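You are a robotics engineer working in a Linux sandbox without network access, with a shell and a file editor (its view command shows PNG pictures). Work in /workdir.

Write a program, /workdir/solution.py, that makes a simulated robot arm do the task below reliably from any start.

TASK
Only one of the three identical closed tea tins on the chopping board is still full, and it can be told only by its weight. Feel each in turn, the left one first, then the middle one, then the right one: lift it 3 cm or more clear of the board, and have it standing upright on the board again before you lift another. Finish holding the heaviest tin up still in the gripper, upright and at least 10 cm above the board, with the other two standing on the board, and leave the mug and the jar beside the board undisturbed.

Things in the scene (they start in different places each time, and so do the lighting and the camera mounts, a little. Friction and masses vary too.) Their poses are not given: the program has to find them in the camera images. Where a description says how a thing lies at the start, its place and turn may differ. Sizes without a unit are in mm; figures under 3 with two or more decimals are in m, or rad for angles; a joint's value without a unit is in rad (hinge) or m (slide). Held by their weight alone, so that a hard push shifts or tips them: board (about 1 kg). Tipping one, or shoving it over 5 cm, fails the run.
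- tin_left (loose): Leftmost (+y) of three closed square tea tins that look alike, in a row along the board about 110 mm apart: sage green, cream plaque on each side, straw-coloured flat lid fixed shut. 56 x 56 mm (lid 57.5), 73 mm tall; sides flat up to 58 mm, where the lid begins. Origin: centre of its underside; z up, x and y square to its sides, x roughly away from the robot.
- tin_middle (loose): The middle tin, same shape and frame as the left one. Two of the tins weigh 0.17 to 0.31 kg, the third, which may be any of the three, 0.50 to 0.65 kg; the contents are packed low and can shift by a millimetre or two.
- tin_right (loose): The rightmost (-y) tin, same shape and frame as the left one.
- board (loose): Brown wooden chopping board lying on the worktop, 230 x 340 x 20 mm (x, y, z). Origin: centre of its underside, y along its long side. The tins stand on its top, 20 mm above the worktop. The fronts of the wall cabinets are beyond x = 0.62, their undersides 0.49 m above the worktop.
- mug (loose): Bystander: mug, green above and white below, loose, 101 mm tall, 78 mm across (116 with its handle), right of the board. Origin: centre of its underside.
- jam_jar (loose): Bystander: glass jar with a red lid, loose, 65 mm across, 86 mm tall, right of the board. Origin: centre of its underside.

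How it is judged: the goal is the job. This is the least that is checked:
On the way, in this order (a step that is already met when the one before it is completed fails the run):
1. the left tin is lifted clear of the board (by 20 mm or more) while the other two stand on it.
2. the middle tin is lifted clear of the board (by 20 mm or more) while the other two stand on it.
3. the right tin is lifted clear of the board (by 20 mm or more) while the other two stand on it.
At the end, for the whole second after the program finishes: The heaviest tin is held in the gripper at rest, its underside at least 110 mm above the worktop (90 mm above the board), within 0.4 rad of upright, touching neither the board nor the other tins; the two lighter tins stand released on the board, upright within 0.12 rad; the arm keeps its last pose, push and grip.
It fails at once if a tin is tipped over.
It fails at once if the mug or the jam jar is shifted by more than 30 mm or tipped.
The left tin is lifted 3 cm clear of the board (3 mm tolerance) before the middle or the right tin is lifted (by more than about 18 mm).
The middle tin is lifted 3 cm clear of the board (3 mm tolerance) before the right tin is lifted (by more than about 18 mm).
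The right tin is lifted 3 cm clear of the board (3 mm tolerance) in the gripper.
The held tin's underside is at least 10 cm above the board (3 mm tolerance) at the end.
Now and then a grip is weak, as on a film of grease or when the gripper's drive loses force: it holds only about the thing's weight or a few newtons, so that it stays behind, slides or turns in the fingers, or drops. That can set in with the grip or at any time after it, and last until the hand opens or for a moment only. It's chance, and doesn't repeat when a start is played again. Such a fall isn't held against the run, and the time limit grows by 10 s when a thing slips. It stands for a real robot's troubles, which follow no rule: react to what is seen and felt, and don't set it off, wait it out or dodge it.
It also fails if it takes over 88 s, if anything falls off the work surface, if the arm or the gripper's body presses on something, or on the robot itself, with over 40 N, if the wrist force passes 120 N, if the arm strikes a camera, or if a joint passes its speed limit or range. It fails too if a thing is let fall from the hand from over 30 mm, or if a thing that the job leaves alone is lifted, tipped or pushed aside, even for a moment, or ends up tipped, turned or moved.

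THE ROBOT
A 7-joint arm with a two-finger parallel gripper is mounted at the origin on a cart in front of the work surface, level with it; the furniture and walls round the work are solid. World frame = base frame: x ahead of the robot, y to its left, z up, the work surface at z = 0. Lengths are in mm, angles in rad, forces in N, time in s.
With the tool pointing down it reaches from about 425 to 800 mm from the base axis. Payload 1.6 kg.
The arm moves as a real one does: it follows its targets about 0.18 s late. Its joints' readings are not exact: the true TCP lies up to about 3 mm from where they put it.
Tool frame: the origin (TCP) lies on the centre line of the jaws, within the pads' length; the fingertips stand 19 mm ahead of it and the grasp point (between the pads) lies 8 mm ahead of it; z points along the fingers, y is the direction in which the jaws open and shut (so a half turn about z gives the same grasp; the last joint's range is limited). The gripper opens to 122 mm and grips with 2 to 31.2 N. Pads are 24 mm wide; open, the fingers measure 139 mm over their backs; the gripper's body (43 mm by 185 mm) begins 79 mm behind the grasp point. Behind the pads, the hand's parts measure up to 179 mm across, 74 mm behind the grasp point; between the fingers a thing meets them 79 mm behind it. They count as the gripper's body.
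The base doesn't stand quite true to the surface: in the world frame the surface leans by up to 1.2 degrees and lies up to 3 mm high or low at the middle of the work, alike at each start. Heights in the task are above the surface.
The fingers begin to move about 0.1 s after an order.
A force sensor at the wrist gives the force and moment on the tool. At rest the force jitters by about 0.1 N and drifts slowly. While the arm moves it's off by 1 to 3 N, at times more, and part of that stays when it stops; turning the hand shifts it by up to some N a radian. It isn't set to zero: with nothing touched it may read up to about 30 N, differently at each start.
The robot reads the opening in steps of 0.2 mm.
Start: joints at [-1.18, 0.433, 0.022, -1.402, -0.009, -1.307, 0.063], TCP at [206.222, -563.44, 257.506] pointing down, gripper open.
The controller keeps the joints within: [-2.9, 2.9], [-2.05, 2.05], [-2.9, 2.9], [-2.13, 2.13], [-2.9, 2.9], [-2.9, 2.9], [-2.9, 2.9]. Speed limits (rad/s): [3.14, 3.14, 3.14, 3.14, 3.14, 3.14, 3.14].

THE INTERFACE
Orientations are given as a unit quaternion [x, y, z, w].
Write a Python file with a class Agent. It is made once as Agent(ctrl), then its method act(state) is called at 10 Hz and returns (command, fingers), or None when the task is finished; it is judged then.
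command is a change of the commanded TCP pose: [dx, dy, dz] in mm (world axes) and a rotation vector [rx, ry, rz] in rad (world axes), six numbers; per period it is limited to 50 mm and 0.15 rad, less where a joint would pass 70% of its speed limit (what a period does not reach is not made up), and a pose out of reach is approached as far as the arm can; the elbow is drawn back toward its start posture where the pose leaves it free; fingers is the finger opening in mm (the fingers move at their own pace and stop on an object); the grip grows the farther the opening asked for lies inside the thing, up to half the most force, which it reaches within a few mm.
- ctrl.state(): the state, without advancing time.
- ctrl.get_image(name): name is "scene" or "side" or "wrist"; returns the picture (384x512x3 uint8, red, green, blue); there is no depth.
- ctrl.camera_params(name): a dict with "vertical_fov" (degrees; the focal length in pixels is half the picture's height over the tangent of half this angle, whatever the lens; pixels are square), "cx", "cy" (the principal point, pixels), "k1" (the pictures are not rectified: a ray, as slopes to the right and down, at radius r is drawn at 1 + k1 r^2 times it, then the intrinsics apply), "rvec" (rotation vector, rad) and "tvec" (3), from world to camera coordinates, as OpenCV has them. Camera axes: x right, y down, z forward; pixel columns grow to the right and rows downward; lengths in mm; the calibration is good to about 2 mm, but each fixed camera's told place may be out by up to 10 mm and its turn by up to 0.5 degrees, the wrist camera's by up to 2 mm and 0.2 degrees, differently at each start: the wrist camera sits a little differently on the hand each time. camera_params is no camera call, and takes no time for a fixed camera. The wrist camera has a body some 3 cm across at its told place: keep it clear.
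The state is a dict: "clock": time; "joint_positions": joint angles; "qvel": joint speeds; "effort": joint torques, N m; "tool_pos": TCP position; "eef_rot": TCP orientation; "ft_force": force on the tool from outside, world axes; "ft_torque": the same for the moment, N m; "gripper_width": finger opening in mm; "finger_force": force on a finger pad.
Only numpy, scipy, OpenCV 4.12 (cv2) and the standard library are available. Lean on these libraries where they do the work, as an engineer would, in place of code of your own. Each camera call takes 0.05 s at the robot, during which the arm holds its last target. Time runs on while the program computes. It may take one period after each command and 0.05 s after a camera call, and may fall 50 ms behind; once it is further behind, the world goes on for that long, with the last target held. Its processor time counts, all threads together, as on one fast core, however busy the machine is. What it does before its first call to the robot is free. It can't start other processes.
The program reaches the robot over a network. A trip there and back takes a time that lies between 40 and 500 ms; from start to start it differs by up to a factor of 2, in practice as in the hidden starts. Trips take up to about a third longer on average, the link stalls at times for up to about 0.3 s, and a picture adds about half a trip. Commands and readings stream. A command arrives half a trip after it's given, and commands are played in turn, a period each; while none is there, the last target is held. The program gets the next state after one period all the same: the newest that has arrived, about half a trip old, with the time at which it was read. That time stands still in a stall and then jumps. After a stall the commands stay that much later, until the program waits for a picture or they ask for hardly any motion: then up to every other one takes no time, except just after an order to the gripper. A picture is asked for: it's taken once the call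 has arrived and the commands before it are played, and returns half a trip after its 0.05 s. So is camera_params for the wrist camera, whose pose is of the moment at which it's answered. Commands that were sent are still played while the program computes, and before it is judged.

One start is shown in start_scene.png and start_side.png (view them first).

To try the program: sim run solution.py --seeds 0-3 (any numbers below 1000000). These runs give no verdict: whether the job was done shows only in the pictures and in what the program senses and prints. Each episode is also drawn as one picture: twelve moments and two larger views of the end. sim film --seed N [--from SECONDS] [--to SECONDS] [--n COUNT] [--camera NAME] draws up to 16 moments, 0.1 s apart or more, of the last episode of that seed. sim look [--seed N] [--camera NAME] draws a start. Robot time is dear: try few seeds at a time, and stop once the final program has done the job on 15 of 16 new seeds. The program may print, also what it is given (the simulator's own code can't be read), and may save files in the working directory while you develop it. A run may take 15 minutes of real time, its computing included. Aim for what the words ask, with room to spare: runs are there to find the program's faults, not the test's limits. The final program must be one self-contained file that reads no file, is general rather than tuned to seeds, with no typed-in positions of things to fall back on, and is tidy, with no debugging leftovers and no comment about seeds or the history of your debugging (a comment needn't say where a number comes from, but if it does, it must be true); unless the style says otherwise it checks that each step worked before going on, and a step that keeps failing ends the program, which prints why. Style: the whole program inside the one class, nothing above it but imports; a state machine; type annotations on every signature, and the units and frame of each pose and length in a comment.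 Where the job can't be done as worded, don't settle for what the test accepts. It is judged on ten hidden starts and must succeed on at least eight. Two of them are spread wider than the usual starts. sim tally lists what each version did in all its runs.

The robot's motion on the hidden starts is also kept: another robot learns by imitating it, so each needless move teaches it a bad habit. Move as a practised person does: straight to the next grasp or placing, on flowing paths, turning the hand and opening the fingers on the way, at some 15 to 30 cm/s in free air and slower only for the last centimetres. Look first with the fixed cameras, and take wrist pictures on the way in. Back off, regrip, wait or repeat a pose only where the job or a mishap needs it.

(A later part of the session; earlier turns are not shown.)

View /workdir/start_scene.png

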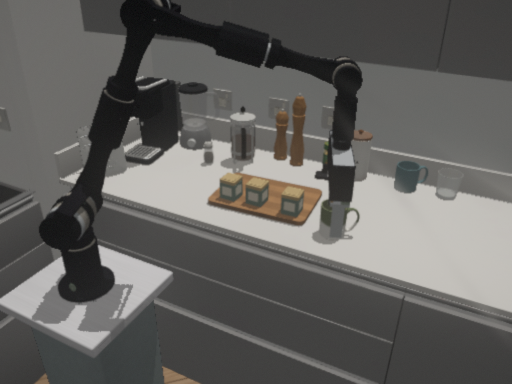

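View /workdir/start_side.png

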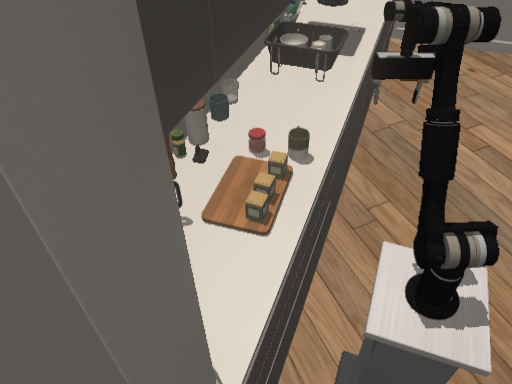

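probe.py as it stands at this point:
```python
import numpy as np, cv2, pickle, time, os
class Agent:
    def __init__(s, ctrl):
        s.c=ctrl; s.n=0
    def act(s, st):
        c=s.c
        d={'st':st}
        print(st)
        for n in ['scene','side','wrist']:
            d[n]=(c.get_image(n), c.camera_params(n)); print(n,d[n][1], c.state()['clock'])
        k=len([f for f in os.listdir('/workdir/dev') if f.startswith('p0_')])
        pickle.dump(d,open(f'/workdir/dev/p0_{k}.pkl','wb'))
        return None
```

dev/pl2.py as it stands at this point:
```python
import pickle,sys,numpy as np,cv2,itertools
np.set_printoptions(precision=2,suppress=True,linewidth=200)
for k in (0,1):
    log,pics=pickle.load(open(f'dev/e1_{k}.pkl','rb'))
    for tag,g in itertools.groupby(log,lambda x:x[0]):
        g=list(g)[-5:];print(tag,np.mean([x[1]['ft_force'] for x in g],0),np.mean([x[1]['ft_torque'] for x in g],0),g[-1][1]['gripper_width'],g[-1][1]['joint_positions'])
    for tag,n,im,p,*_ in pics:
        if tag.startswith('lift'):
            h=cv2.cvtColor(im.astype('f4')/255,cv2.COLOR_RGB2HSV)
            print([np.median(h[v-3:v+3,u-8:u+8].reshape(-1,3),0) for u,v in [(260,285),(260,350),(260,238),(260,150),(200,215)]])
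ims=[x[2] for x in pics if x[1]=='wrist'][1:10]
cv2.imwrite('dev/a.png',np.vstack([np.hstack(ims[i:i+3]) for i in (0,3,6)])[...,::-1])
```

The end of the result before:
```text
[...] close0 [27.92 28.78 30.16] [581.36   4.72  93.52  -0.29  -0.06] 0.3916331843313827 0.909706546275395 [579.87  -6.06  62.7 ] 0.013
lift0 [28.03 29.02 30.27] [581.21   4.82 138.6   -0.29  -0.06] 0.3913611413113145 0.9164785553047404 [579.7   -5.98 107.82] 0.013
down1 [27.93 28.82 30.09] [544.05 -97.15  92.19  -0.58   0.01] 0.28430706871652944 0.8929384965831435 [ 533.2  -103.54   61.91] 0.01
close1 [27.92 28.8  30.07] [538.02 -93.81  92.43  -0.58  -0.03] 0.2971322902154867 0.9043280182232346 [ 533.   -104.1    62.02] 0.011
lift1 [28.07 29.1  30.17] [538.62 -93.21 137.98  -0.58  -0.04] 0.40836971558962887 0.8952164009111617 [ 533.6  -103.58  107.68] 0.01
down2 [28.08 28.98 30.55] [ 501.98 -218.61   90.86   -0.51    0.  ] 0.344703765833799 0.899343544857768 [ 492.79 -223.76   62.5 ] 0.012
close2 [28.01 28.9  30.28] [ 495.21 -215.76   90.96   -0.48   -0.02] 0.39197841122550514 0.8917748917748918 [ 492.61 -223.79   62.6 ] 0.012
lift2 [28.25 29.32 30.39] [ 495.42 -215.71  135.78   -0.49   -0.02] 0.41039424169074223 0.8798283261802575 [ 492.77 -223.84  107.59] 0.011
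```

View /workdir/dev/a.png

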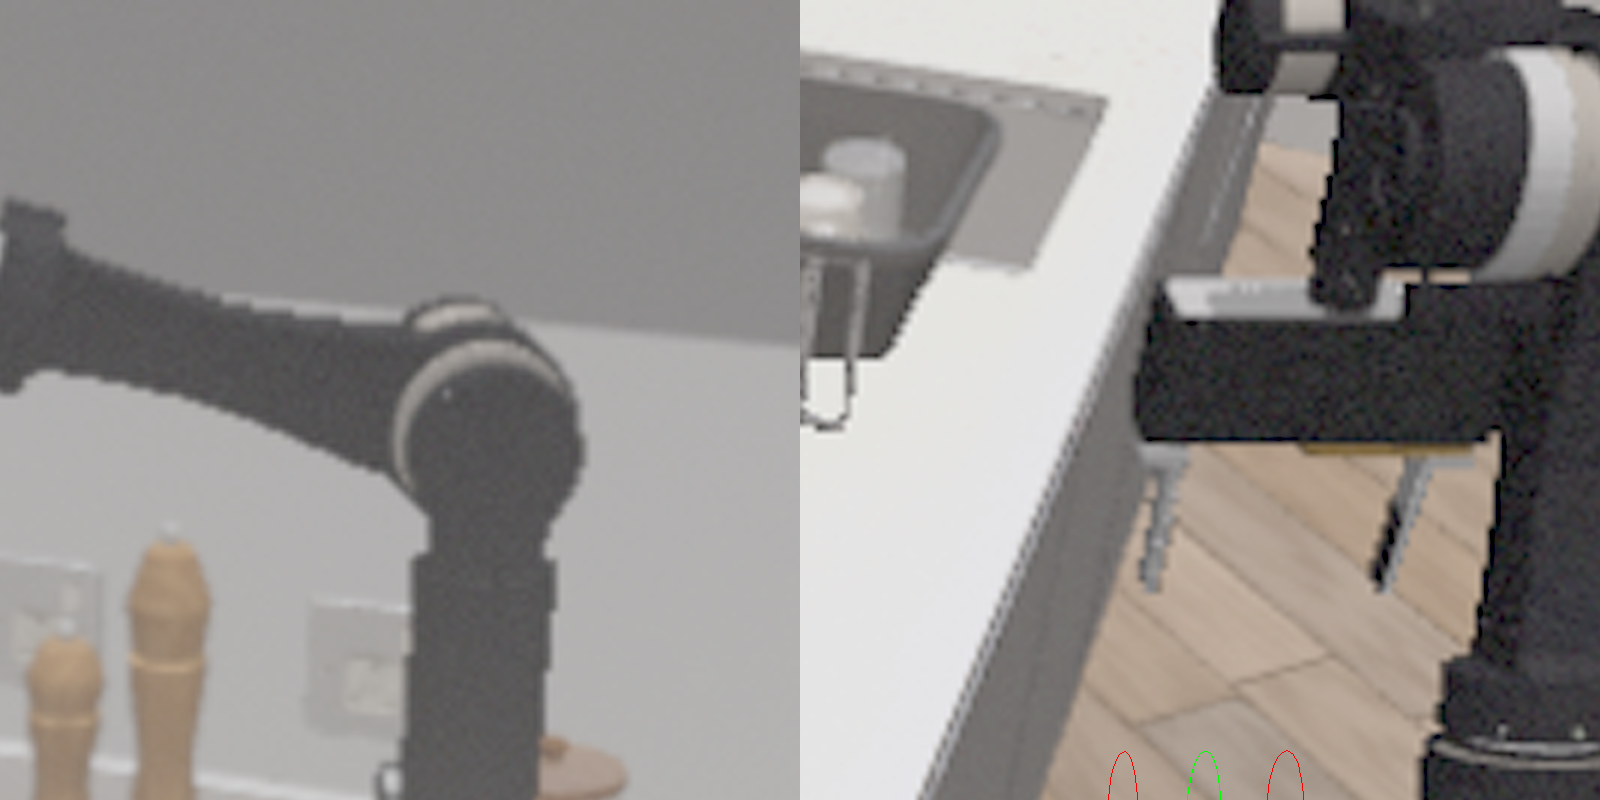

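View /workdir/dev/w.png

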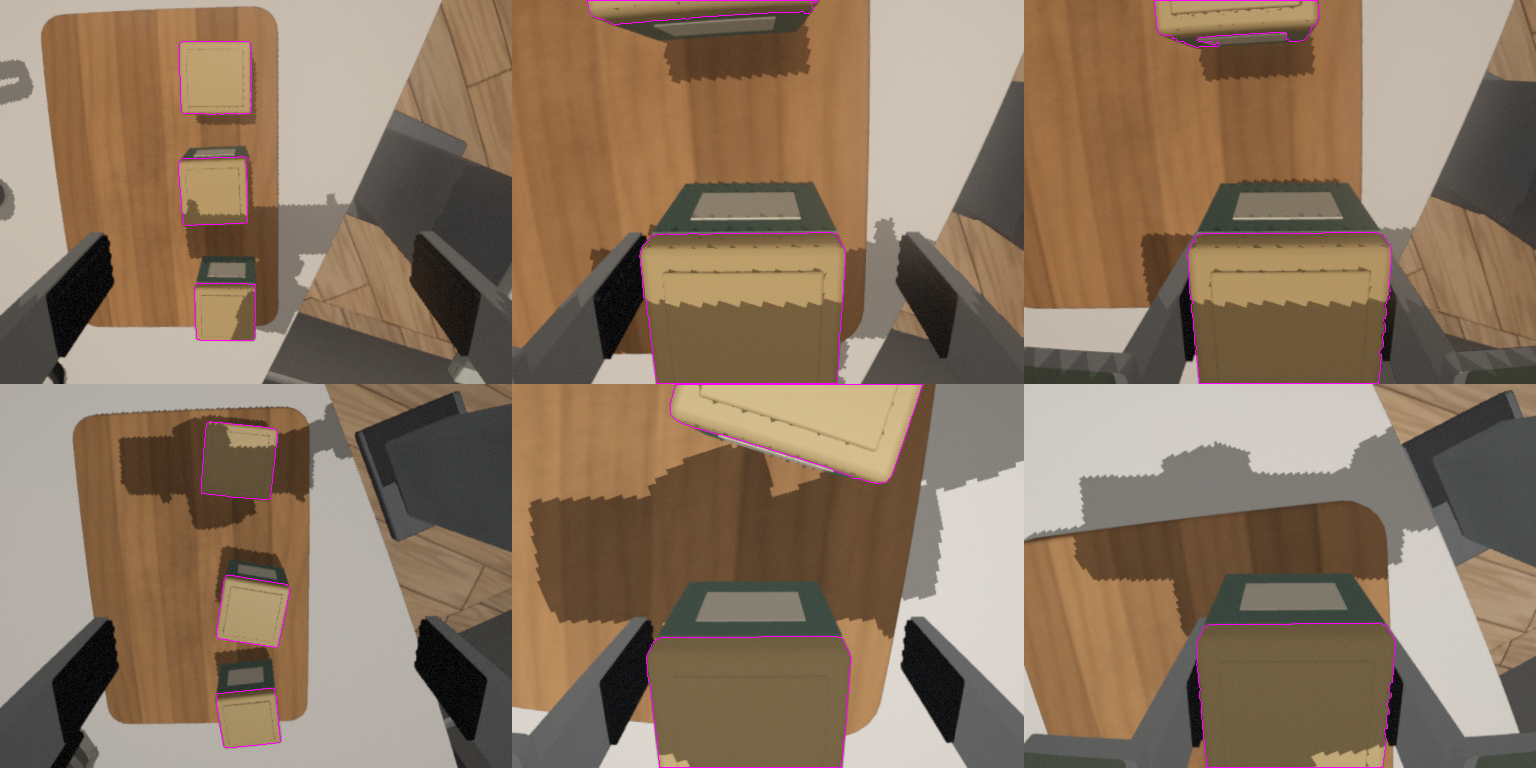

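```bash
cd /workdir; cat > solution.py <<'E'
from collections.abc import Callable, Generator
from enum import Enum, auto
from itertools import combinations, product
from typing import Any

import cv2
import numpy as np
from scipy.optimize import least_squares
from scipy.spatial.transform import Rotation


class Agent:
    """Weighs three tea tins from left to right and holds up the heaviest.

    A state machine: each state is a generator that yields one order per period
    and returns the next state.

    The hand always points down, so a pose is [x, y, z, yaw]: mm and rad in the
    world frame. A hand pose is that of the TCP, with yaw the heading of the line
    along which the jaws close. A tin's pose is that of the centre of its lid's top.
    """

    class State(Enum):
        SURVEY = auto()    # find the row of tins with the fixed cameras
        OVERVIEW = auto()  # measure all three with the wrist camera on the way in
        REACH = auto()     # put the open fingers round the current tin
        GRIP = auto()      # close on it and zero the force reading
        WEIGH = auto()     # lift it clear and feel its weight
        PUT_DOWN = auto()  # stand it on the board again
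        RELEASE = auto()   # let go
        RELOCATE = auto()  # after a mishap, look where the tin now stands
        HOLD_UP = auto()   # raise the heaviest tin and check the hold
        DONE = auto()

    Order = tuple[np.ndarray, float]  # TCP step (mm, rad, world axes), opening (mm)
    Steps = Generator[Order, None, State]
    Camera = dict[str, Any]           # as from ctrl.camera_params

    NAMES = ("left", "middle", "right")
    PERIOD = 0.1            # s
    MAX_TRIES = 5           # of any one step

    # Tins
    LID_Z = 93.0            # mm, world z of the lid's top for a tin on the board
    LID_SIDE = 57.5         # mm
    LID_DEPTH = 15.0        # mm, height of the lid's rim
    LID_ROUNDING = 3.0      # mm, of the lid's corners and top edges
    SPACING = 110.0         # mm, between neighbours in the row
    CLEAR_MARGIN = 1.2      # N, least lead of the heaviest tin that is trusted

    # Hand
    GRASP_Z = 60.0          # mm, world z of the TCP when gripping: pads under the lid
    HOP_Z = 128.0           # mm, world z of the TCP with the fingertips over the lids
    VIEW_Z = 290.0          # mm, world z of the TCP with the whole row in the picture
    VIEW_SETBACK = 43.0     # mm, along the row: the wrist camera looks ahead of the TCP
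    WEIGH_LIFT = 48.0       # mm, above the grasp
    FINAL_LIFT = 114.0      # mm, above the grasp
    MAX_SLIDE = 7.0         # mm, downward in the fingers; both lifts allow for it
    MAX_TILT = 0.2          # rad, of a held tin
    OPEN = 94.0             # mm, finger opening round a tin
    SHUT = 44.0             # mm, finger opening asked for to grip at full force
    HELD = (52.0, 62.0)     # mm, finger opening with a tin square in the jaws
    FIRM = 10.0             # N, pad force of a sound grip
    BUMP = 12.0             # N, upward force that means the hand has met something

    # Room to move
    SEARCH = (380.0, 760.0, -500.0, 500.0)  # mm, world x and y range of the worktop
    MIN_RADIUS = 450.0      # mm, from the base axis
    CABINET_Z = 170.0       # mm, world z of the TCP with the wrist up at the cabinets
    CABINET_X = 575.0       # mm, greatest world x of the TCP at CABINET_Z
    VIEW_X = 530.0          # mm, greatest world x of the TCP at VIEW_Z

    # Motion
    FAST = 270.0            # mm/s, in free air
    CARRY = 160.0           # mm/s, with a tin
    SLOW = 55.0             # mm/s, over the last SLOW_ZONE before a grasp or placing
    SLOW_ZONE = 10.0        # mm
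    ACCELERATION = 650.0    # mm/s^2
    TURN_ARM = 250.0        # mm of path that one rad of yaw counts for

    def __init__(self, ctrl: Any) -> None:
        self.ctrl = ctrl
        self.sensed: dict[str, Any] = {}
        self.pose = np.zeros(4)               # commanded hand pose
        self.opening = 122.0                  # mm, commanded
        self.mount = (np.eye(3), np.zeros(3))  # tool frame to wrist camera frame, mm
        self.lens: Agent.Camera = {}          # the wrist camera's intrinsics
        self.lid = self._lid_model()          # mm, lid frame
        self.tins = np.zeros((3, 4))          # tin poses, left to right
        self.row_yaw = 0.0                    # rad, world heading square to the row
        self.weights: list[list[float]] = [[], [], []]  # N
        self.to_weigh = [0, 1, 2]
        self.current = 0                      # the tin being handled
        self.tare = 0.0                       # N, world z force with nothing held
        self.load = 0.0                       # N, weight last felt in the hand
        self.slide = 0.0                      # mm, downward, of the tin in the fingers
        self.astray = False                   # the current tin may have moved
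        self.tries: dict[str, int] = {}
        self.handlers: dict[Agent.State, Callable[[], Agent.Steps]] = {
            self.State.SURVEY: self._survey,
            self.State.OVERVIEW: self._overview,
            self.State.REACH: self._reach,
            self.State.GRIP: self._grip,
            self.State.WEIGH: self._weigh,
            self.State.PUT_DOWN: self._put_down,
            self.State.RELEASE: self._release,
            self.State.RELOCATE: self._relocate,
            self.State.HOLD_UP: self._hold_up,
        }
        self.state = self.State.SURVEY
        self.steps = self._survey()

    def act(self, state: dict[str, Any]) -> Order | None:
        self.sensed = state
        while self.state is not self.State.DONE:
            try:
                return next(self.steps)
            except StopIteration as finished:
                self.state = finished.value
                if self.state is not self.State.DONE:
                    self.steps = self.handlers[self.state]()
        return None

    # ---------------------------------------------------------------- states

    def _survey(self) -> Steps:
        seen: list[np.ndarray] = []  # mm, world x and y of lids
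        for name in ("scene", "side"):
            mask = self._lid_mask(self.ctrl.get_image(name))
            for spot in self._lid_spots(mask, self.ctrl.camera_params(name)):
                if all(np.linalg.norm(spot - other) > self.LID_SIDE for other in seen):
                    seen.append(spot)
            if self._adopt_row([np.array([*spot, self.LID_Z, 0.0]) for spot in seen]):
                self._learn_mount()
                self.pose = self._measured_pose()
                return self.State.OVERVIEW
        yield self._stay()
        return self._retry("the fixed cameras show no row of three tins", self.State.SURVEY)

    def _overview(self) -> Steps:
        along_row = np.array([-np.sin(self.row_yaw), np.cos(self.row_yaw)])
        spot = self.tins[:, :2].mean(axis=0) - self.VIEW_SETBACK * along_row
        spot *= max(1.0, self.MIN_RADIUS / np.linalg.norm(spot))
        view = np.array([min(spot[0], self.VIEW_X), spot[1], self.VIEW_Z, self.row_yaw])
        # Bow the path outward: the chord would pass too near the base.
        via = (self.pose + view) / 2
        radius = (np.linalg.norm(self.pose[:2]) + np.linalg.norm(view[:2])) / 2
        via[:2] *= radius / np.linalg.norm(via[:2])
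        via[0] = min(via[0], self.VIEW_X)
        if self.pose[2] < self.CABINET_Z:
            via = self._below_cabinets(self.pose, view)
        yield from self._glide([via, view], self.FAST, rounding=300.0)
        for _ in range(3):
            yield self._stay()
        lids = self._standing_lids()
        self.pose = self._measured_pose()
        if not self._adopt_row(lids):
            return self._retry("the wrist camera shows no row of three upright tins",
                               self.State.OVERVIEW)
        return self.State.REACH

    def _reach(self) -> Steps:
        self.current = self.to_weigh[0] if self.to_weigh else self._ranking()[0]
        grasp = self._at_height(self.tins[self.current], self.GRASP_Z)
        above = self._at_height(grasp, self.HOP_Z)
        path = [above, grasp]
        if self.pose[2] < self.HOP_Z - self.MAX_SLIDE:
            path.insert(0, self._at_height(self.pose, self.HOP_Z))
        elif self.pose[2] > self.CABINET_Z and above[0] > self.CABINET_X:
            path.insert(0, self._below_cabinets(above, self.pose))
        self.opening = self.OPEN
        self.tare = self._force()
        if not (yield from self._glide(path, self.FAST, land=True, stop=self._bumped)):
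            return self._retry(f"the hand struck something at the {self._name()} tin",
                               self.State.RELOCATE)
        yield self._stay()
        return self.State.GRIP

    def _grip(self) -> Steps:
        self.opening = self.SHUT
        free = {self.sensed["clock"]: self._force()}  # N by time, before the pads touch
        for _ in range(20):
            yield self._stay()
            if self.sensed["gripper_width"] > self.HELD[1] + 10:
                free[self.sensed["clock"]] = self._force()
            elif self._firm() or self._lost():
                break
        self.tare = float(np.median(list(free.values())[-3:]))
        self.slide = 0.0
        if not self._firm():
            self.astray = True
            return self._retry(f"no firm grip on the {self._name()} tin", self.State.RELEASE)
        return self.State.WEIGH if self.to_weigh else self.State.HOLD_UP

    def _weigh(self) -> Steps:
        lifted = self._at_height(self.pose, self.GRASP_Z + self.WEIGH_LIFT)
        if not (yield from self._lift([lifted])):
            return self._slipped()
        self.weights[self.to_weigh.pop(0)].append(self.load)
        print(f"{self._name()} tin: {self.load:.2f} N")
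        if self.to_weigh:
            return self.State.PUT_DOWN
        first, second, _ = self._ranking()
        if np.mean(self.weights[first]) - np.mean(self.weights[second]) < self.CLEAR_MARGIN:
            self.to_weigh = sorted((first, second))
            return self._retry("no tin is clearly the heaviest", self.State.PUT_DOWN)
        return self.State.HOLD_UP if first == self.current else self.State.PUT_DOWN

    def _put_down(self) -> Steps:
        # The first 3 mm of a slide may be measuring error; 1.5 mm more makes contact.
        height = self.GRASP_Z + max(self.slide - 3.0, 0.0) - 1.5
        place = self._at_height(self.tins[self.current], min(height, self.pose[2]))
        path = [self._at_height(place, (self.pose[2] + place[2]) / 2), place]
        if (yield from self._glide(path, self.CARRY, land=True, stop=self._bumped)):
            yield from self._settle(until=self._unloaded)
        while not self._unloaded() and self.pose[2] > self.GRASP_Z - 10.0:
            yield self._step_to(self.pose - [0.0, 0.0, 1.0, 0.0])
        if not self._unloaded():
            return self._give_up(f"the board is not felt under the {self._name()} tin")
        self.astray |= not self._firm() or self._bumped()
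        return self.State.RELEASE

    def _release(self) -> Steps:
        self.opening = self.OPEN
        for _ in range(20):
            yield self._stay()
            if self.sensed["gripper_width"] > self.HELD[1]:
                return self.State.RELOCATE if self.astray else self.State.REACH
        return self._retry("the fingers do not open", self.State.RELEASE)

    def _relocate(self) -> Steps:
        if self.pose[2] < self.HOP_Z:
            yield from self._glide([self._at_height(self.pose, self.HOP_Z)], self.FAST)
        yield from self._settle()
        self.astray = False
        for lid in self._standing_lids():
            if np.linalg.norm(lid[:2] - self.tins[self.current, :2]) < self.SPACING / 2:
                self.tins[self.current] = self._square_to_row(lid)
                return self.State.REACH
        return self._retry(f"the {self._name()} tin is not standing where it was",
                           self.State.OVERVIEW)

    def _hold_up(self) -> Steps:
        top = self._at_height(self.pose, self.GRASP_Z + self.FINAL_LIFT)
        top[0] = min(top[0], self.CABINET_X)
        path = [self._at_height(self.pose, (self.pose[2] + top[2]) / 2), top]
        if not (yield from self._lift(path)) or not self._firm():
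            return self._slipped()
        print(f"holding up the {self._name()} tin, the heaviest: {self.load:.2f} N")
        return self.State.DONE

    # ------------------------------------------------------------- decisions

    def _ranking(self) -> list[int]:
        """The tins' indices, heaviest first."""
        return sorted(range(3), key=lambda tin: -np.mean(self.weights[tin]))

    def _name(self) -> str:
        return self.NAMES[self.current]

    def _slipped(self) -> State:
        """Stand the tin down if it is still in the fingers, to grip it afresh."""
        self.astray = True
        return self._retry(f"the {self._name()} tin slipped",
                           self.State.RELEASE if self._lost() else self.State.PUT_DOWN)

    def _retry(self, trouble: str, then: State) -> State:
        self.tries[trouble] = self.tries.get(trouble, 0) + 1
        if self.tries[trouble] >= self.MAX_TRIES:
            return self._give_up(f"{trouble}, {self.MAX_TRIES} times")
        print(f"{trouble}: trying again")
        return then

    def _give_up(self, reason: str) -> State:
        print(f"giving up: {reason}")
        return self.State.DONE

    # ----------------------------------------------------------------- touch

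    def _force(self) -> float:
        """Raw force on the tool: N, world z."""
        return float(self.sensed["ft_force"][2])

    def _firm(self) -> bool:
        return (self.HELD[0] < self.sensed["gripper_width"] < self.HELD[1]
                and self.sensed["finger_force"] > self.FIRM)

    def _lost(self) -> bool:
        return self.sensed["gripper_width"] < self.HELD[0]

    def _bumped(self) -> bool:
        return self._force() - self.tare > self.BUMP

    def _unloaded(self) -> bool:
        """Whether the hand is rid of most of the tin's weight (the lightest: 1.7 N)."""
        return self._lost() or self.tare - self._force() < 0.6

    def _measured_pose(self) -> np.ndarray:
        jaws = Rotation.from_quat(self.sensed["eef_rot"]).apply([0.0, -1.0, 0.0])
        return np.array([*self.sensed["tool_pos"], np.arctan2(jaws[1], jaws[0])])

    # ---------------------------------------------------------------- motion

    @staticmethod
    def _at_height(pose: np.ndarray, z: float) -> np.ndarray:
        """The pose moved to world height z (mm)."""
        return np.array([pose[0], pose[1], z, pose[3]])

    def _below_cabinets(self, low: np.ndarray, high: np.ndarray) -> np.ndarray:
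        """The hand pose between two others at which the wrist clears the cabinets' edge."""
        via = low + (high - low) * (self.CABINET_Z - low[2]) / (high[2] - low[2])
        via[0] = min(via[0], self.CABINET_X)
        return via

    def _stay(self) -> Order:
        return np.zeros(6), self.opening

    def _step_to(self, pose: np.ndarray) -> Order:
        dx, dy, dz, turn = pose - self.pose
        self.pose = pose.copy()
        return np.array([dx, dy, dz, 0.0, 0.0, turn]), self.opening

    def _settle(self, until: Callable[[], bool] | None = None) -> Generator[Order, None, None]:
        """Hold the target until the readings show the arm there, or `until` holds."""
        for _ in range(20):
            yield self._stay()
            there = abs(self.sensed["tool_pos"][2] - self.pose[2]) < 2.0  # mm
            if (until and until()) or (there and np.abs(self.sensed["qvel"]).max() < 0.04):
                return

    def _lift(self, path: list[np.ndarray]) -> Generator[Order, None, bool]:
        """Raise the tin, feel its weight, and say whether it came up with the hand."""
        if not (yield from self._glide(path, self.CARRY, stop=self._lost)):
            return False
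        yield from self._settle(until=self._lost)
        readings = {self.sensed["clock"]: self._force()}  # N by time
        for _ in range(15):
            if len(readings) >= 3 or self._lost():
                break
            yield self._stay()
            readings[self.sensed["clock"]] = self._force()
        self.load = self.tare - float(np.median(list(readings.values())))
        if self._lost():
            return False
        expected = self._at_height(self.pose, self.LID_Z + self.pose[2] - self.GRASP_Z)
        held = self._held_lid(expected)
        if held is None:
            return False
        self.slide = expected[2] - held[2]
        return self.slide < self.MAX_SLIDE and abs(held[4]) < self.MAX_TILT \
            and not self._unloaded()

    def _glide(self, path: list[np.ndarray], speed: float, rounding: float = 45.0,
               land: bool = False,
               stop: Callable[[], bool] | None = None) -> Generator[Order, None, bool]:
        """Move through hand poses in one stroke; False if `stop` cut it short.

        speed is in mm/s; corners are rounded over `rounding` mm; `land` ends slowly.
        """
        scale = np.array([1.0, 1.0, 1.0, self.TURN_ARM])
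        curve = self._round_corners(np.array([self.pose, *path]) * scale, rounding)
        for point in self._pace(curve, speed, land):
            yield self._step_to(point / scale)
            if stop and stop():
                return False
        return True

    @staticmethod
    def _round_corners(corners: np.ndarray, rounding: float) -> np.ndarray:
        """A polyline (mm) with each corner replaced by a parabolic arc."""
        legs = np.diff(corners, axis=0)
        lengths = np.maximum(np.linalg.norm(legs, axis=1), 1e-6)
        share = np.full(len(legs), 0.5)  # of each leg that one arc may take
        share[[0, -1]] = 0.9
        cuts = legs * np.minimum(rounding / lengths, share)[:, None]
        t = np.linspace(0.0, 1.0, 60)[:, None]
        arcs = [corner - (1 - t) ** 2 * before + t ** 2 * after
                for corner, before, after in zip(corners[1:-1], cuts, cuts[1:])]
        return np.vstack([corners[0], *arcs, corners[-1]])

    def _pace(self, curve: np.ndarray, speed: float, land: bool) -> np.ndarray:
        """One point of the curve (mm) per period, from rest to rest."""
        run = np.r_[0.0, np.cumsum(np.linalg.norm(np.diff(curve, axis=0), axis=1))]
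        if run[-1] < 1.0:
            return curve[-1:]

        def points(at: np.ndarray) -> np.ndarray:
            return np.column_stack([np.interp(at, run, axis) for axis in curve.T])

        s = np.linspace(0.0, run[-1], int(run[-1]) + 3)  # mm along the curve
        reach = 5.0                                      # mm, span for the curvature
        bend = np.linalg.norm(points(s + reach) - 2 * points(s) + points(s - reach), axis=1)
        bend[(s < reach) | (s > s[-1] - reach)] = 0.0
        cap = np.minimum(speed ** 2, self.ACCELERATION * reach ** 2 / (bend + 1e-9))
        if land:
            last = s > s[-1] - self.SLOW_ZONE
            cap[last] = np.minimum(cap[last], self.SLOW ** 2)
        cap[[0, -1]] = 0.0
        ramp = 2 * self.ACCELERATION * s
        speeding = np.minimum.accumulate(cap - ramp) + ramp
        braking = np.minimum.accumulate((cap + ramp)[::-1])[::-1] - ramp
        v = np.sqrt(np.maximum(np.minimum(speeding, braking), 0.0))  # mm/s
        times = np.r_[0.0, np.cumsum(2 * np.diff(s) / (v[1:] + v[:-1]))]
        ticks = np.linspace(0.0, times[-1], int(np.ceil(times[-1] / self.PERIOD)) + 1)
        return points(np.interp(ticks[1:], times, s))

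    # ---------------------------------------------------------------- vision

    def _learn_mount(self) -> None:
        """Note where the wrist camera sits on the hand, with the arm at rest."""
        self.lens = self.ctrl.camera_params("wrist")
        self.sensed = self.ctrl.state()
        to_camera = Rotation.from_rotvec(self.lens["rvec"]).as_matrix()
        self.mount = (to_camera @ Rotation.from_quat(self.sensed["eef_rot"]).as_matrix(),
                      to_camera @ self.sensed["tool_pos"] + self.lens["tvec"])

    def _wrist_view(self) -> tuple[np.ndarray, Camera]:
        """The lid mask of a new wrist picture, and the camera it was taken with."""
        image = self.ctrl.get_image("wrist")
        self.sensed = self.ctrl.state()
        to_camera = self.mount[0] @ Rotation.from_quat(self.sensed["eef_rot"]).as_matrix().T
        camera = {**self.lens, "rvec": Rotation.from_matrix(to_camera).as_rotvec(),
                  "tvec": self.mount[1] - to_camera @ self.sensed["tool_pos"]}
        return self._lid_mask(image), camera

    @staticmethod
    def _intrinsics(camera: Camera, rows: int) -> tuple[np.ndarray, np.ndarray]:
        """OpenCV's camera matrix (pixels) and distortion coefficients."""
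        focal = rows / 2 / np.tan(np.radians(camera["vertical_fov"]) / 2)
        matrix = np.array([[focal, 0, camera["cx"]], [0, focal, camera["cy"]], [0, 0, 1]])
        return matrix, np.array([camera["k1"], 0.0, 0.0, 0.0])

    def _project(self, points: np.ndarray, camera: Camera, rows: int) -> np.ndarray:
        """Pixels of world points (mm)."""
        return cv2.projectPoints(points, camera["rvec"], camera["tvec"],
                                 *self._intrinsics(camera, rows))[0][:, 0]

    @staticmethod
    def _lid_mask(image: np.ndarray) -> np.ndarray:
        """Straw-coloured pixels: those yellower than the wood, in light or shade."""
        smooth = cv2.GaussianBlur(image.astype(np.float32) / 255, (3, 3), 0.6)
        hue, saturation, value = cv2.split(cv2.cvtColor(smooth, cv2.COLOR_RGB2HSV))
        warm = (hue > 15) & (hue < 55) & (saturation > 0.28) & (value > 0.12)
        if not warm.any():
            return warm.astype(np.uint8)
        mask = (warm & (hue > np.percentile(hue[warm], 25) + 5)).astype(np.uint8)
        kernel = np.ones((3, 3), np.uint8)
        return cv2.morphologyEx(cv2.morphologyEx(mask, cv2.MORPH_OPEN, kernel),
                                cv2.MORPH_CLOSE, kernel)

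    def _lid_spots(self, mask: np.ndarray, camera: Camera) -> list[np.ndarray]:
        """Rough centres (mm, world x and y) of lid-sized patches at lid height."""
        cell = 4.0  # mm
        x, y = np.meshgrid(np.arange(*self.SEARCH[:2], cell), np.arange(*self.SEARCH[2:], cell))
        grid = np.column_stack([x.ravel(), y.ravel(),
                                np.full(x.size, self.LID_Z - self.LID_DEPTH / 2)])
        pixels = self._project(grid, camera, len(mask)).astype(np.float32)
        # Far outside the picture the lens model folds back into it.
        ray = Rotation.from_rotvec(camera["rvec"]).apply(grid) + camera["tvec"]
        pixels[np.linalg.norm(ray[:, :2], axis=1) > ray[:, 2]] = -1.0
        plan = cv2.remap(mask, pixels.reshape(*x.shape, 2), None, cv2.INTER_NEAREST)
        plan = cv2.morphologyEx(plan, cv2.MORPH_CLOSE, np.ones((3, 3), np.uint8))
        cores = cv2.distanceTransform(plan, cv2.DIST_L2, 5) * cell > self.LID_SIDE / 3
        centres = cv2.connectedComponentsWithStats(cores.astype(np.uint8))[3][1:]
        return list(centres * cell + [self.SEARCH[0], self.SEARCH[2]])

    def _lid_model(self) -> np.ndarray:
        """Points spanning the lid: mm, from the centre of its top, square to its sides."""
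        half, r = self.LID_SIDE / 2, self.LID_ROUNDING
        corner = [(half - r, half - r, 0.0)]
        for z in (-r, -self.LID_DEPTH):
            corner += [(half, half - r, z), (half - 0.3 * r, half - 0.3 * r, z),
                       (half - r, half, z)]
        return np.vstack([np.array(corner) * [sx, sy, 1.0]
                          for sx, sy in product((-1.0, 1.0), repeat=2)])

    def _fit_lid(self, mask: np.ndarray, camera: Camera, guesses: list[np.ndarray],
                 free: list[int]) -> np.ndarray | None:
        """Fit the lid's silhouette to the nearest patch; None if it is no lid.

        Guesses and result are [x, y, z, yaw, tilt about the jaws' line]: mm and rad,
        world frame. Only the entries listed in `free` are fitted.
        """
        contours = [c for c in cv2.findContours(mask, cv2.RETR_EXTERNAL,
                                                cv2.CHAIN_APPROX_NONE)[0] if len(c) > 100]
        if not contours:
            return None
        centre = tuple(self._project(guesses[0][None, :3], camera, len(mask))[0])
        edge = max(contours, key=lambda c: cv2.pointPolygonTest(c, centre, True))[::2, 0]
        edge = edge[((edge > 1) & (edge < np.array(mask.shape[::-1]) - 2)).all(axis=1)]
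        if len(edge) < 30:
            return None
        matrix, distortion = self._intrinsics(camera, len(mask))
        slopes = cv2.undistortPoints(edge[:, None].astype(float), matrix, distortion)[:, 0]
        to_camera = Rotation.from_rotvec(camera["rvec"]).as_matrix()

        def gaps(lid: np.ndarray) -> np.ndarray:
            """How far the patch's edge lies outside the silhouette, in pixels."""
            world = Rotation.from_euler("xz", [lid[4], lid[3]]).apply(self.lid) + lid[:3]
            rays = world @ to_camera.T + camera["tvec"]
            flat = rays[:, :2] / rays[:, 2:]
            hull = flat[cv2.convexHull(flat.astype(np.float32), returnPoints=False)[:, 0]]
            sides = np.roll(hull, -1, axis=0) - hull
            normals = sides[:, ::-1] * [1, -1] / np.linalg.norm(sides, axis=1, keepdims=True)
            beyond = (slopes @ normals.T - (hull * normals).sum(axis=1)).max(axis=1)
            return beyond * matrix[0, 0] + 0.5

        start = min(guesses, key=lambda guess: np.abs(gaps(guess)).mean())
        axes = np.eye(5)[free] * [1.0, 1.0, 1.0, 0.03, 0.03]
        fit = least_squares(lambda step: gaps(start + step @ axes), np.ones(len(free)),
                            loss="soft_l1", max_nfev=40)
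        return start + fit.x @ axes if np.mean(np.abs(fit.fun) < 3.0) > 0.7 else None

    def _standing_lids(self) -> list[np.ndarray]:
        """Poses of the upright tins in a new wrist picture."""
        mask, camera = self._wrist_view()
        yaws = np.linspace(0.0, np.pi / 2, 6, endpoint=False)
        fits = [self._fit_lid(mask, camera,
                              [np.array([*spot, self.LID_Z, yaw, 0.0]) for yaw in yaws], [0, 1, 3])
                for spot in self._lid_spots(mask, camera)]
        return [fit[:4] for fit in fits if fit is not None]

    def _held_lid(self, expected: np.ndarray) -> np.ndarray | None:
        """Pose and tilt of the tin in the fingers, in a new wrist picture."""
        mask, camera = self._wrist_view()
        guesses = [np.array([*self._at_height(expected, expected[2] - slide), 0.0])
                   for slide in (0.0, 15.0, 30.0, 45.0)]  # mm
        return self._fit_lid(mask, camera, guesses, [0, 1, 2, 3, 4])

    def _adopt_row(self, lids: list[np.ndarray]) -> bool:
        """Take as the tins the three lids that best form an evenly spaced row."""
        def misfit(row: tuple[np.ndarray, ...]) -> float:
            """Worst error, in mm, of the distances between the three."""
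            return max(abs(np.linalg.norm(row[i][:2] - row[j][:2]) - (j - i) * self.SPACING)
                       for i, j in combinations(range(3), 2))

        rows = combinations(sorted(lids, key=lambda lid: -lid[1]), 3)
        row = min(rows, key=misfit, default=None)
        if row is None or misfit(row) > 0.7 * self.SPACING:
            return False
        dx, dy = row[0][:2] - row[2][:2]
        self.row_yaw = float(np.arctan2(-dx, dy))
        self.tins = np.array([self._square_to_row(lid) for lid in row])
        return True

    def _square_to_row(self, lid: np.ndarray) -> np.ndarray:
        """The tin's pose turned by quarters so that the jaws close across the row."""
        turn = (lid[3] - self.row_yaw + np.pi / 4) % (np.pi / 2) - np.pi / 4
        return np.array([*lid[:3], self.row_yaw + turn])
E
cat > dev/mk.py <<'E'
import sys
src=open('/workdir/solution.py').read()
extra=open(sys.argv[1]).read() if len(sys.argv)>1 else ''
open('/workdir/logged.py','w').write(src+'''
import pickle,os
Base=Agent
class Spy:
    def __init__(s,c,a): s.c=c;s.a=a
    def state(s): return s.c.state()
    def camera_params(s,n): return s.c.camera_params(n)
    def get_image(s,n):
        im=s.c.get_image(n); s.a.pics.append((s.a.state.name,n,im,s.c.state())); return im
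class Agent(Base):
    def __init__(s,c):
        s.log=[];s.pics=[];super().__init__(Spy(c,s))
    def _held_lid(s,e):
        h=super()._held_lid(e)
        print('   t=%.1f held'%s.sensed['clock'],None if h is None else np.round(h-np.r_[e,0],2),'load %.2f'%s.load,'w %.1f f %.1f'%(s.sensed['gripper_width'],s.sensed['finger_force']))
        return h
    def _adopt_row(s,l):
        r=super()._adopt_row(l); print('   row',len(l),r,np.round(s.tins[:,[0,1,3]],2).tolist()); return r
    def act(s,st):
        r=super().act(st); s.log.append((s.state.name,st,s.pose.copy(),s.opening,s.tare))
        if r is None:
            k=len([f for f in os.listdir('/workdir/dev') if f.startswith('r_')]); print('   log',k)
            pickle.dump((s.log,s.pics,s.lens,s.mount),open(f'/workdir/dev/r_{k}.pkl','wb'))
        return r
'''+extra)
E
cat > dev/off.py <<'E'
import sys,pickle,time;sys.path.insert(0,'.')
from solution import *
np.set_printoptions(precision=2,suppress=True,linewidth=200)
a=Agent(None)
for k in range(8):
    d=pickle.load(open(f'dev/p0_{k}.pkl','rb'))
    for n in ['scene','side']:
        t=time.process_time();s=a._lid_spots(a._lid_mask(d[n][0]),d[n][1]);print(k,n,np.round(s).tolist(),round(time.process_time()-t,3))
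class C:
    def get_image(s,n):return s.im
    def state(s):return s.st
    def camera_params(s,n):return s.p
c=C();a.ctrl=c
for k in (0,1):
    for tag,n,im,p,s1,s2,t in pickle.load(open(f'dev/e1_{k}.pkl','rb'))[1]:
        if n!='wrist':continue
        c.im,c.st,c.p=im,s2,p;t=time.process_time()
        if not tag:a._learn_mount();continue
        if tag=='toview' or tag.startswith('down'):print(tag,np.array(a._standing_lids()).round(2).tolist(),time.process_time()-t)
        if tag!='toview':
            a.sensed=s2;e=a._measured_pose();e[2]+=31;print(tag,e,a._held_lid(e))
a.pose=np.array([500,0,60,0.]);o=list(a._glide([np.array(x) for x in [[500,0,128,0],[520,-110,128,.3],[520,-110,60,.3]]],270,land=True));print(np.array([x[0] for x in o]))
E
python3 dev/off.py
```

```text
0 scene [[473.0, -143.0], [489.0, -33.0], [517.0, 79.0]] 0.019
0 side [[491.0, -132.0], [502.0, -26.0], [526.0, 82.0]] 0.011
1 scene [[572.0, -90.0], [542.0, -1.0], [493.0, 107.0]] 0.01
1 side [[568.0, -92.0], [536.0, -5.0], [487.0, 103.0]] 0.01
2 scene [[566.0, -267.0], [544.0, -170.0], [500.0, -63.0]] 0.009
2 side [[574.0, -274.0], [554.0, -176.0], [509.0, -67.0]] 0.01
3 scene [[502.0, -227.0], [548.0, -103.0], [597.0, -3.0]] 0.01
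3 side [[493.0, -201.0], [534.0, -83.0], [581.0, 13.0]] 0.01
4 scene [[509.0, -170.0], [552.0, -71.0], [579.0, 31.0]] 0.011
4 side [[517.0, -164.0], [558.0, -66.0], [583.0, 34.0]] 0.011
5 scene [[551.0, -124.0], [562.0, -28.0], [555.0, 91.0]] 0.011
5 side [[538.0, -133.0], [546.0, -40.0], [544.0, 78.0]] 0.011
6 scene [[481.0, -27.0], [507.0, 80.0], [536.0, 176.0]] 0.014
6 side [[486.0, -28.0], [514.0, 81.0], [546.0, 170.0]] 0.012
7 scene [[546.0, -94.0], [549.0, 16.0], [530.0, 131.0]] 0.013
7 side [[556.0, -84.0], [560.0, 28.0], [538.0, 144.0]] 0.011
toview [[571.22, -88.9, 93.0, 0.37], [539.33, 0.67, 93.0, 0.41], [488.4, 109.33, 93.0, 0.37]] 0.034873559
toview [[570.57, -89.83, 93.0, 0.38], [538.85, -0.26, 93.0, 0.41], [487.8, 107.96, 93.0, 0.36]] 0.03174805699999994
down0 [[489.59, 108.92, 93.0, 0.37]] 0.022752024999999954
down0 [481.83 100.49  93.47   0.36] [489.63 108.65  94.02   0.37  -0.04]
close0 [482.08 100.56  93.67   0.36] [480.7  105.35  93.84   0.36  -0.04]
lift0 [481.97 100.52 139.18   0.36] [480.56 105.28 139.37   0.36  -0.03]
down1 [[539.19, 1.61, 93.0, 0.42]] 0.020509300999999924
down1 [531.41  -4.62  93.4    0.4 ] [539.17   1.57  93.52   0.42  -0.05]
close1 [531.88  -4.65  93.47   0.4 ] [531.16  -2.07  93.81   0.4   -0.04]
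lift1 [531.58  -3.94 138.59   0.4 ] [530.89  -1.36 138.87   0.4   -0.03]
down2 [[570.87, -88.14, 93.0, 0.38]] 0.019702786000000083
down2 [562.75 -92.5   93.33   0.38] [570.85 -88.13  93.37   0.38  -0.03]
close2 [563.02 -92.57  93.33   0.37] [562.97 -91.48  93.61   0.38  -0.04]
lift2 [562.93 -92.56 138.6    0.38] [562.91 -91.5  138.89   0.38  -0.03]
toview [[500.15, -220.94, 93.0, 1.05], [542.5, -98.72, 93.0, 0.99], [590.18, 1.86, 93.0, 1.27]] 0.026686216999999957
toview [[500.13, -220.98, 93.0, 1.06], [542.0, -98.7, 93.0, 0.99], [589.14, 2.13, 93.0, 1.28]] 0.026369059000000084
down0 [[591.05, 2.72, 93.0, 1.29]] 0.0197533980000002
down0 [579.47  -5.98  93.33  -0.29] [590.74   2.08  94.72  -0.28  -0.05]
close0 [579.87  -6.06  93.7   -0.29] [581.12   4.36  94.5   -0.29  -0.05]
lift0 [579.68  -5.97 138.82  -0.29] [580.95   4.46 139.61  -0.29  -0.05]
down1 [[543.76, -97.35, 93.0, 0.99]] 0.02032833299999992
down1 [ 533.2  -103.54   92.89   -0.58] [543.71 -97.43  93.17  -0.58   0.01]
close1 [ 533.   -104.09   93.03   -0.58] [537.69 -94.1   93.43  -0.58  -0.02]
lift1 [ 533.61 -103.58  138.68   -0.58] [538.28 -93.48 138.97  -0.58  -0.03]
down2 [[501.44, -219.29, 93.0, 1.06]] 0.018526293999999943
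down2 [ 492.79 -223.76   93.49   -0.49] [ 501.68 -218.89   91.84   -0.51    0.  ]
close2 [ 492.61 -223.78   93.6    -0.49] [ 494.91 -216.03   91.92   -0.49   -0.02]
lift2 [ 492.79 -223.79  138.59   -0.49] [ 495.12 -215.99  136.75   -0.49   -0.02]
[[  0.     0.     3.08   0.     0.     0.  ]
 [  0.     0.     9.21   0.     0.     0.  ]
 [  0.02  -0.1   15.35   0.     0.     0.  ]
 [  0.54  -2.96  17.58   0.     0.     0.01]
 [  1.19  -6.57  12.05   0.     0.     0.02]
 [  1.87 -10.29   7.59   0.     0.     0.03]
 [  2.77 -15.22   3.11   0.     0.     0.04]
 [  3.68 -20.23   0.03   0.     0.     0.06]
 [  3.66 -20.1   -0.04   0.     0.     0.05]
 [  2.73 -15.04  -3.28   0.     0.     0.04]
 [  1.85 -10.15  -7.74   0.     0.     0.03]
 [  1.17  -6.45 -12.22   0.     0.     0.02]
 [  0.51  -2.78 -16.81   0.     0.     0.01]
 [  0.02  -0.12 -12.7    0.     0.     0.  ]
 [  0.     0.    -6.85   0.     0.     0.  ]
 [  0.     0.    -5.35   0.     0.     0.  ]
 [  0.     0.    -2.99   0.     0.     0.  ]]
```

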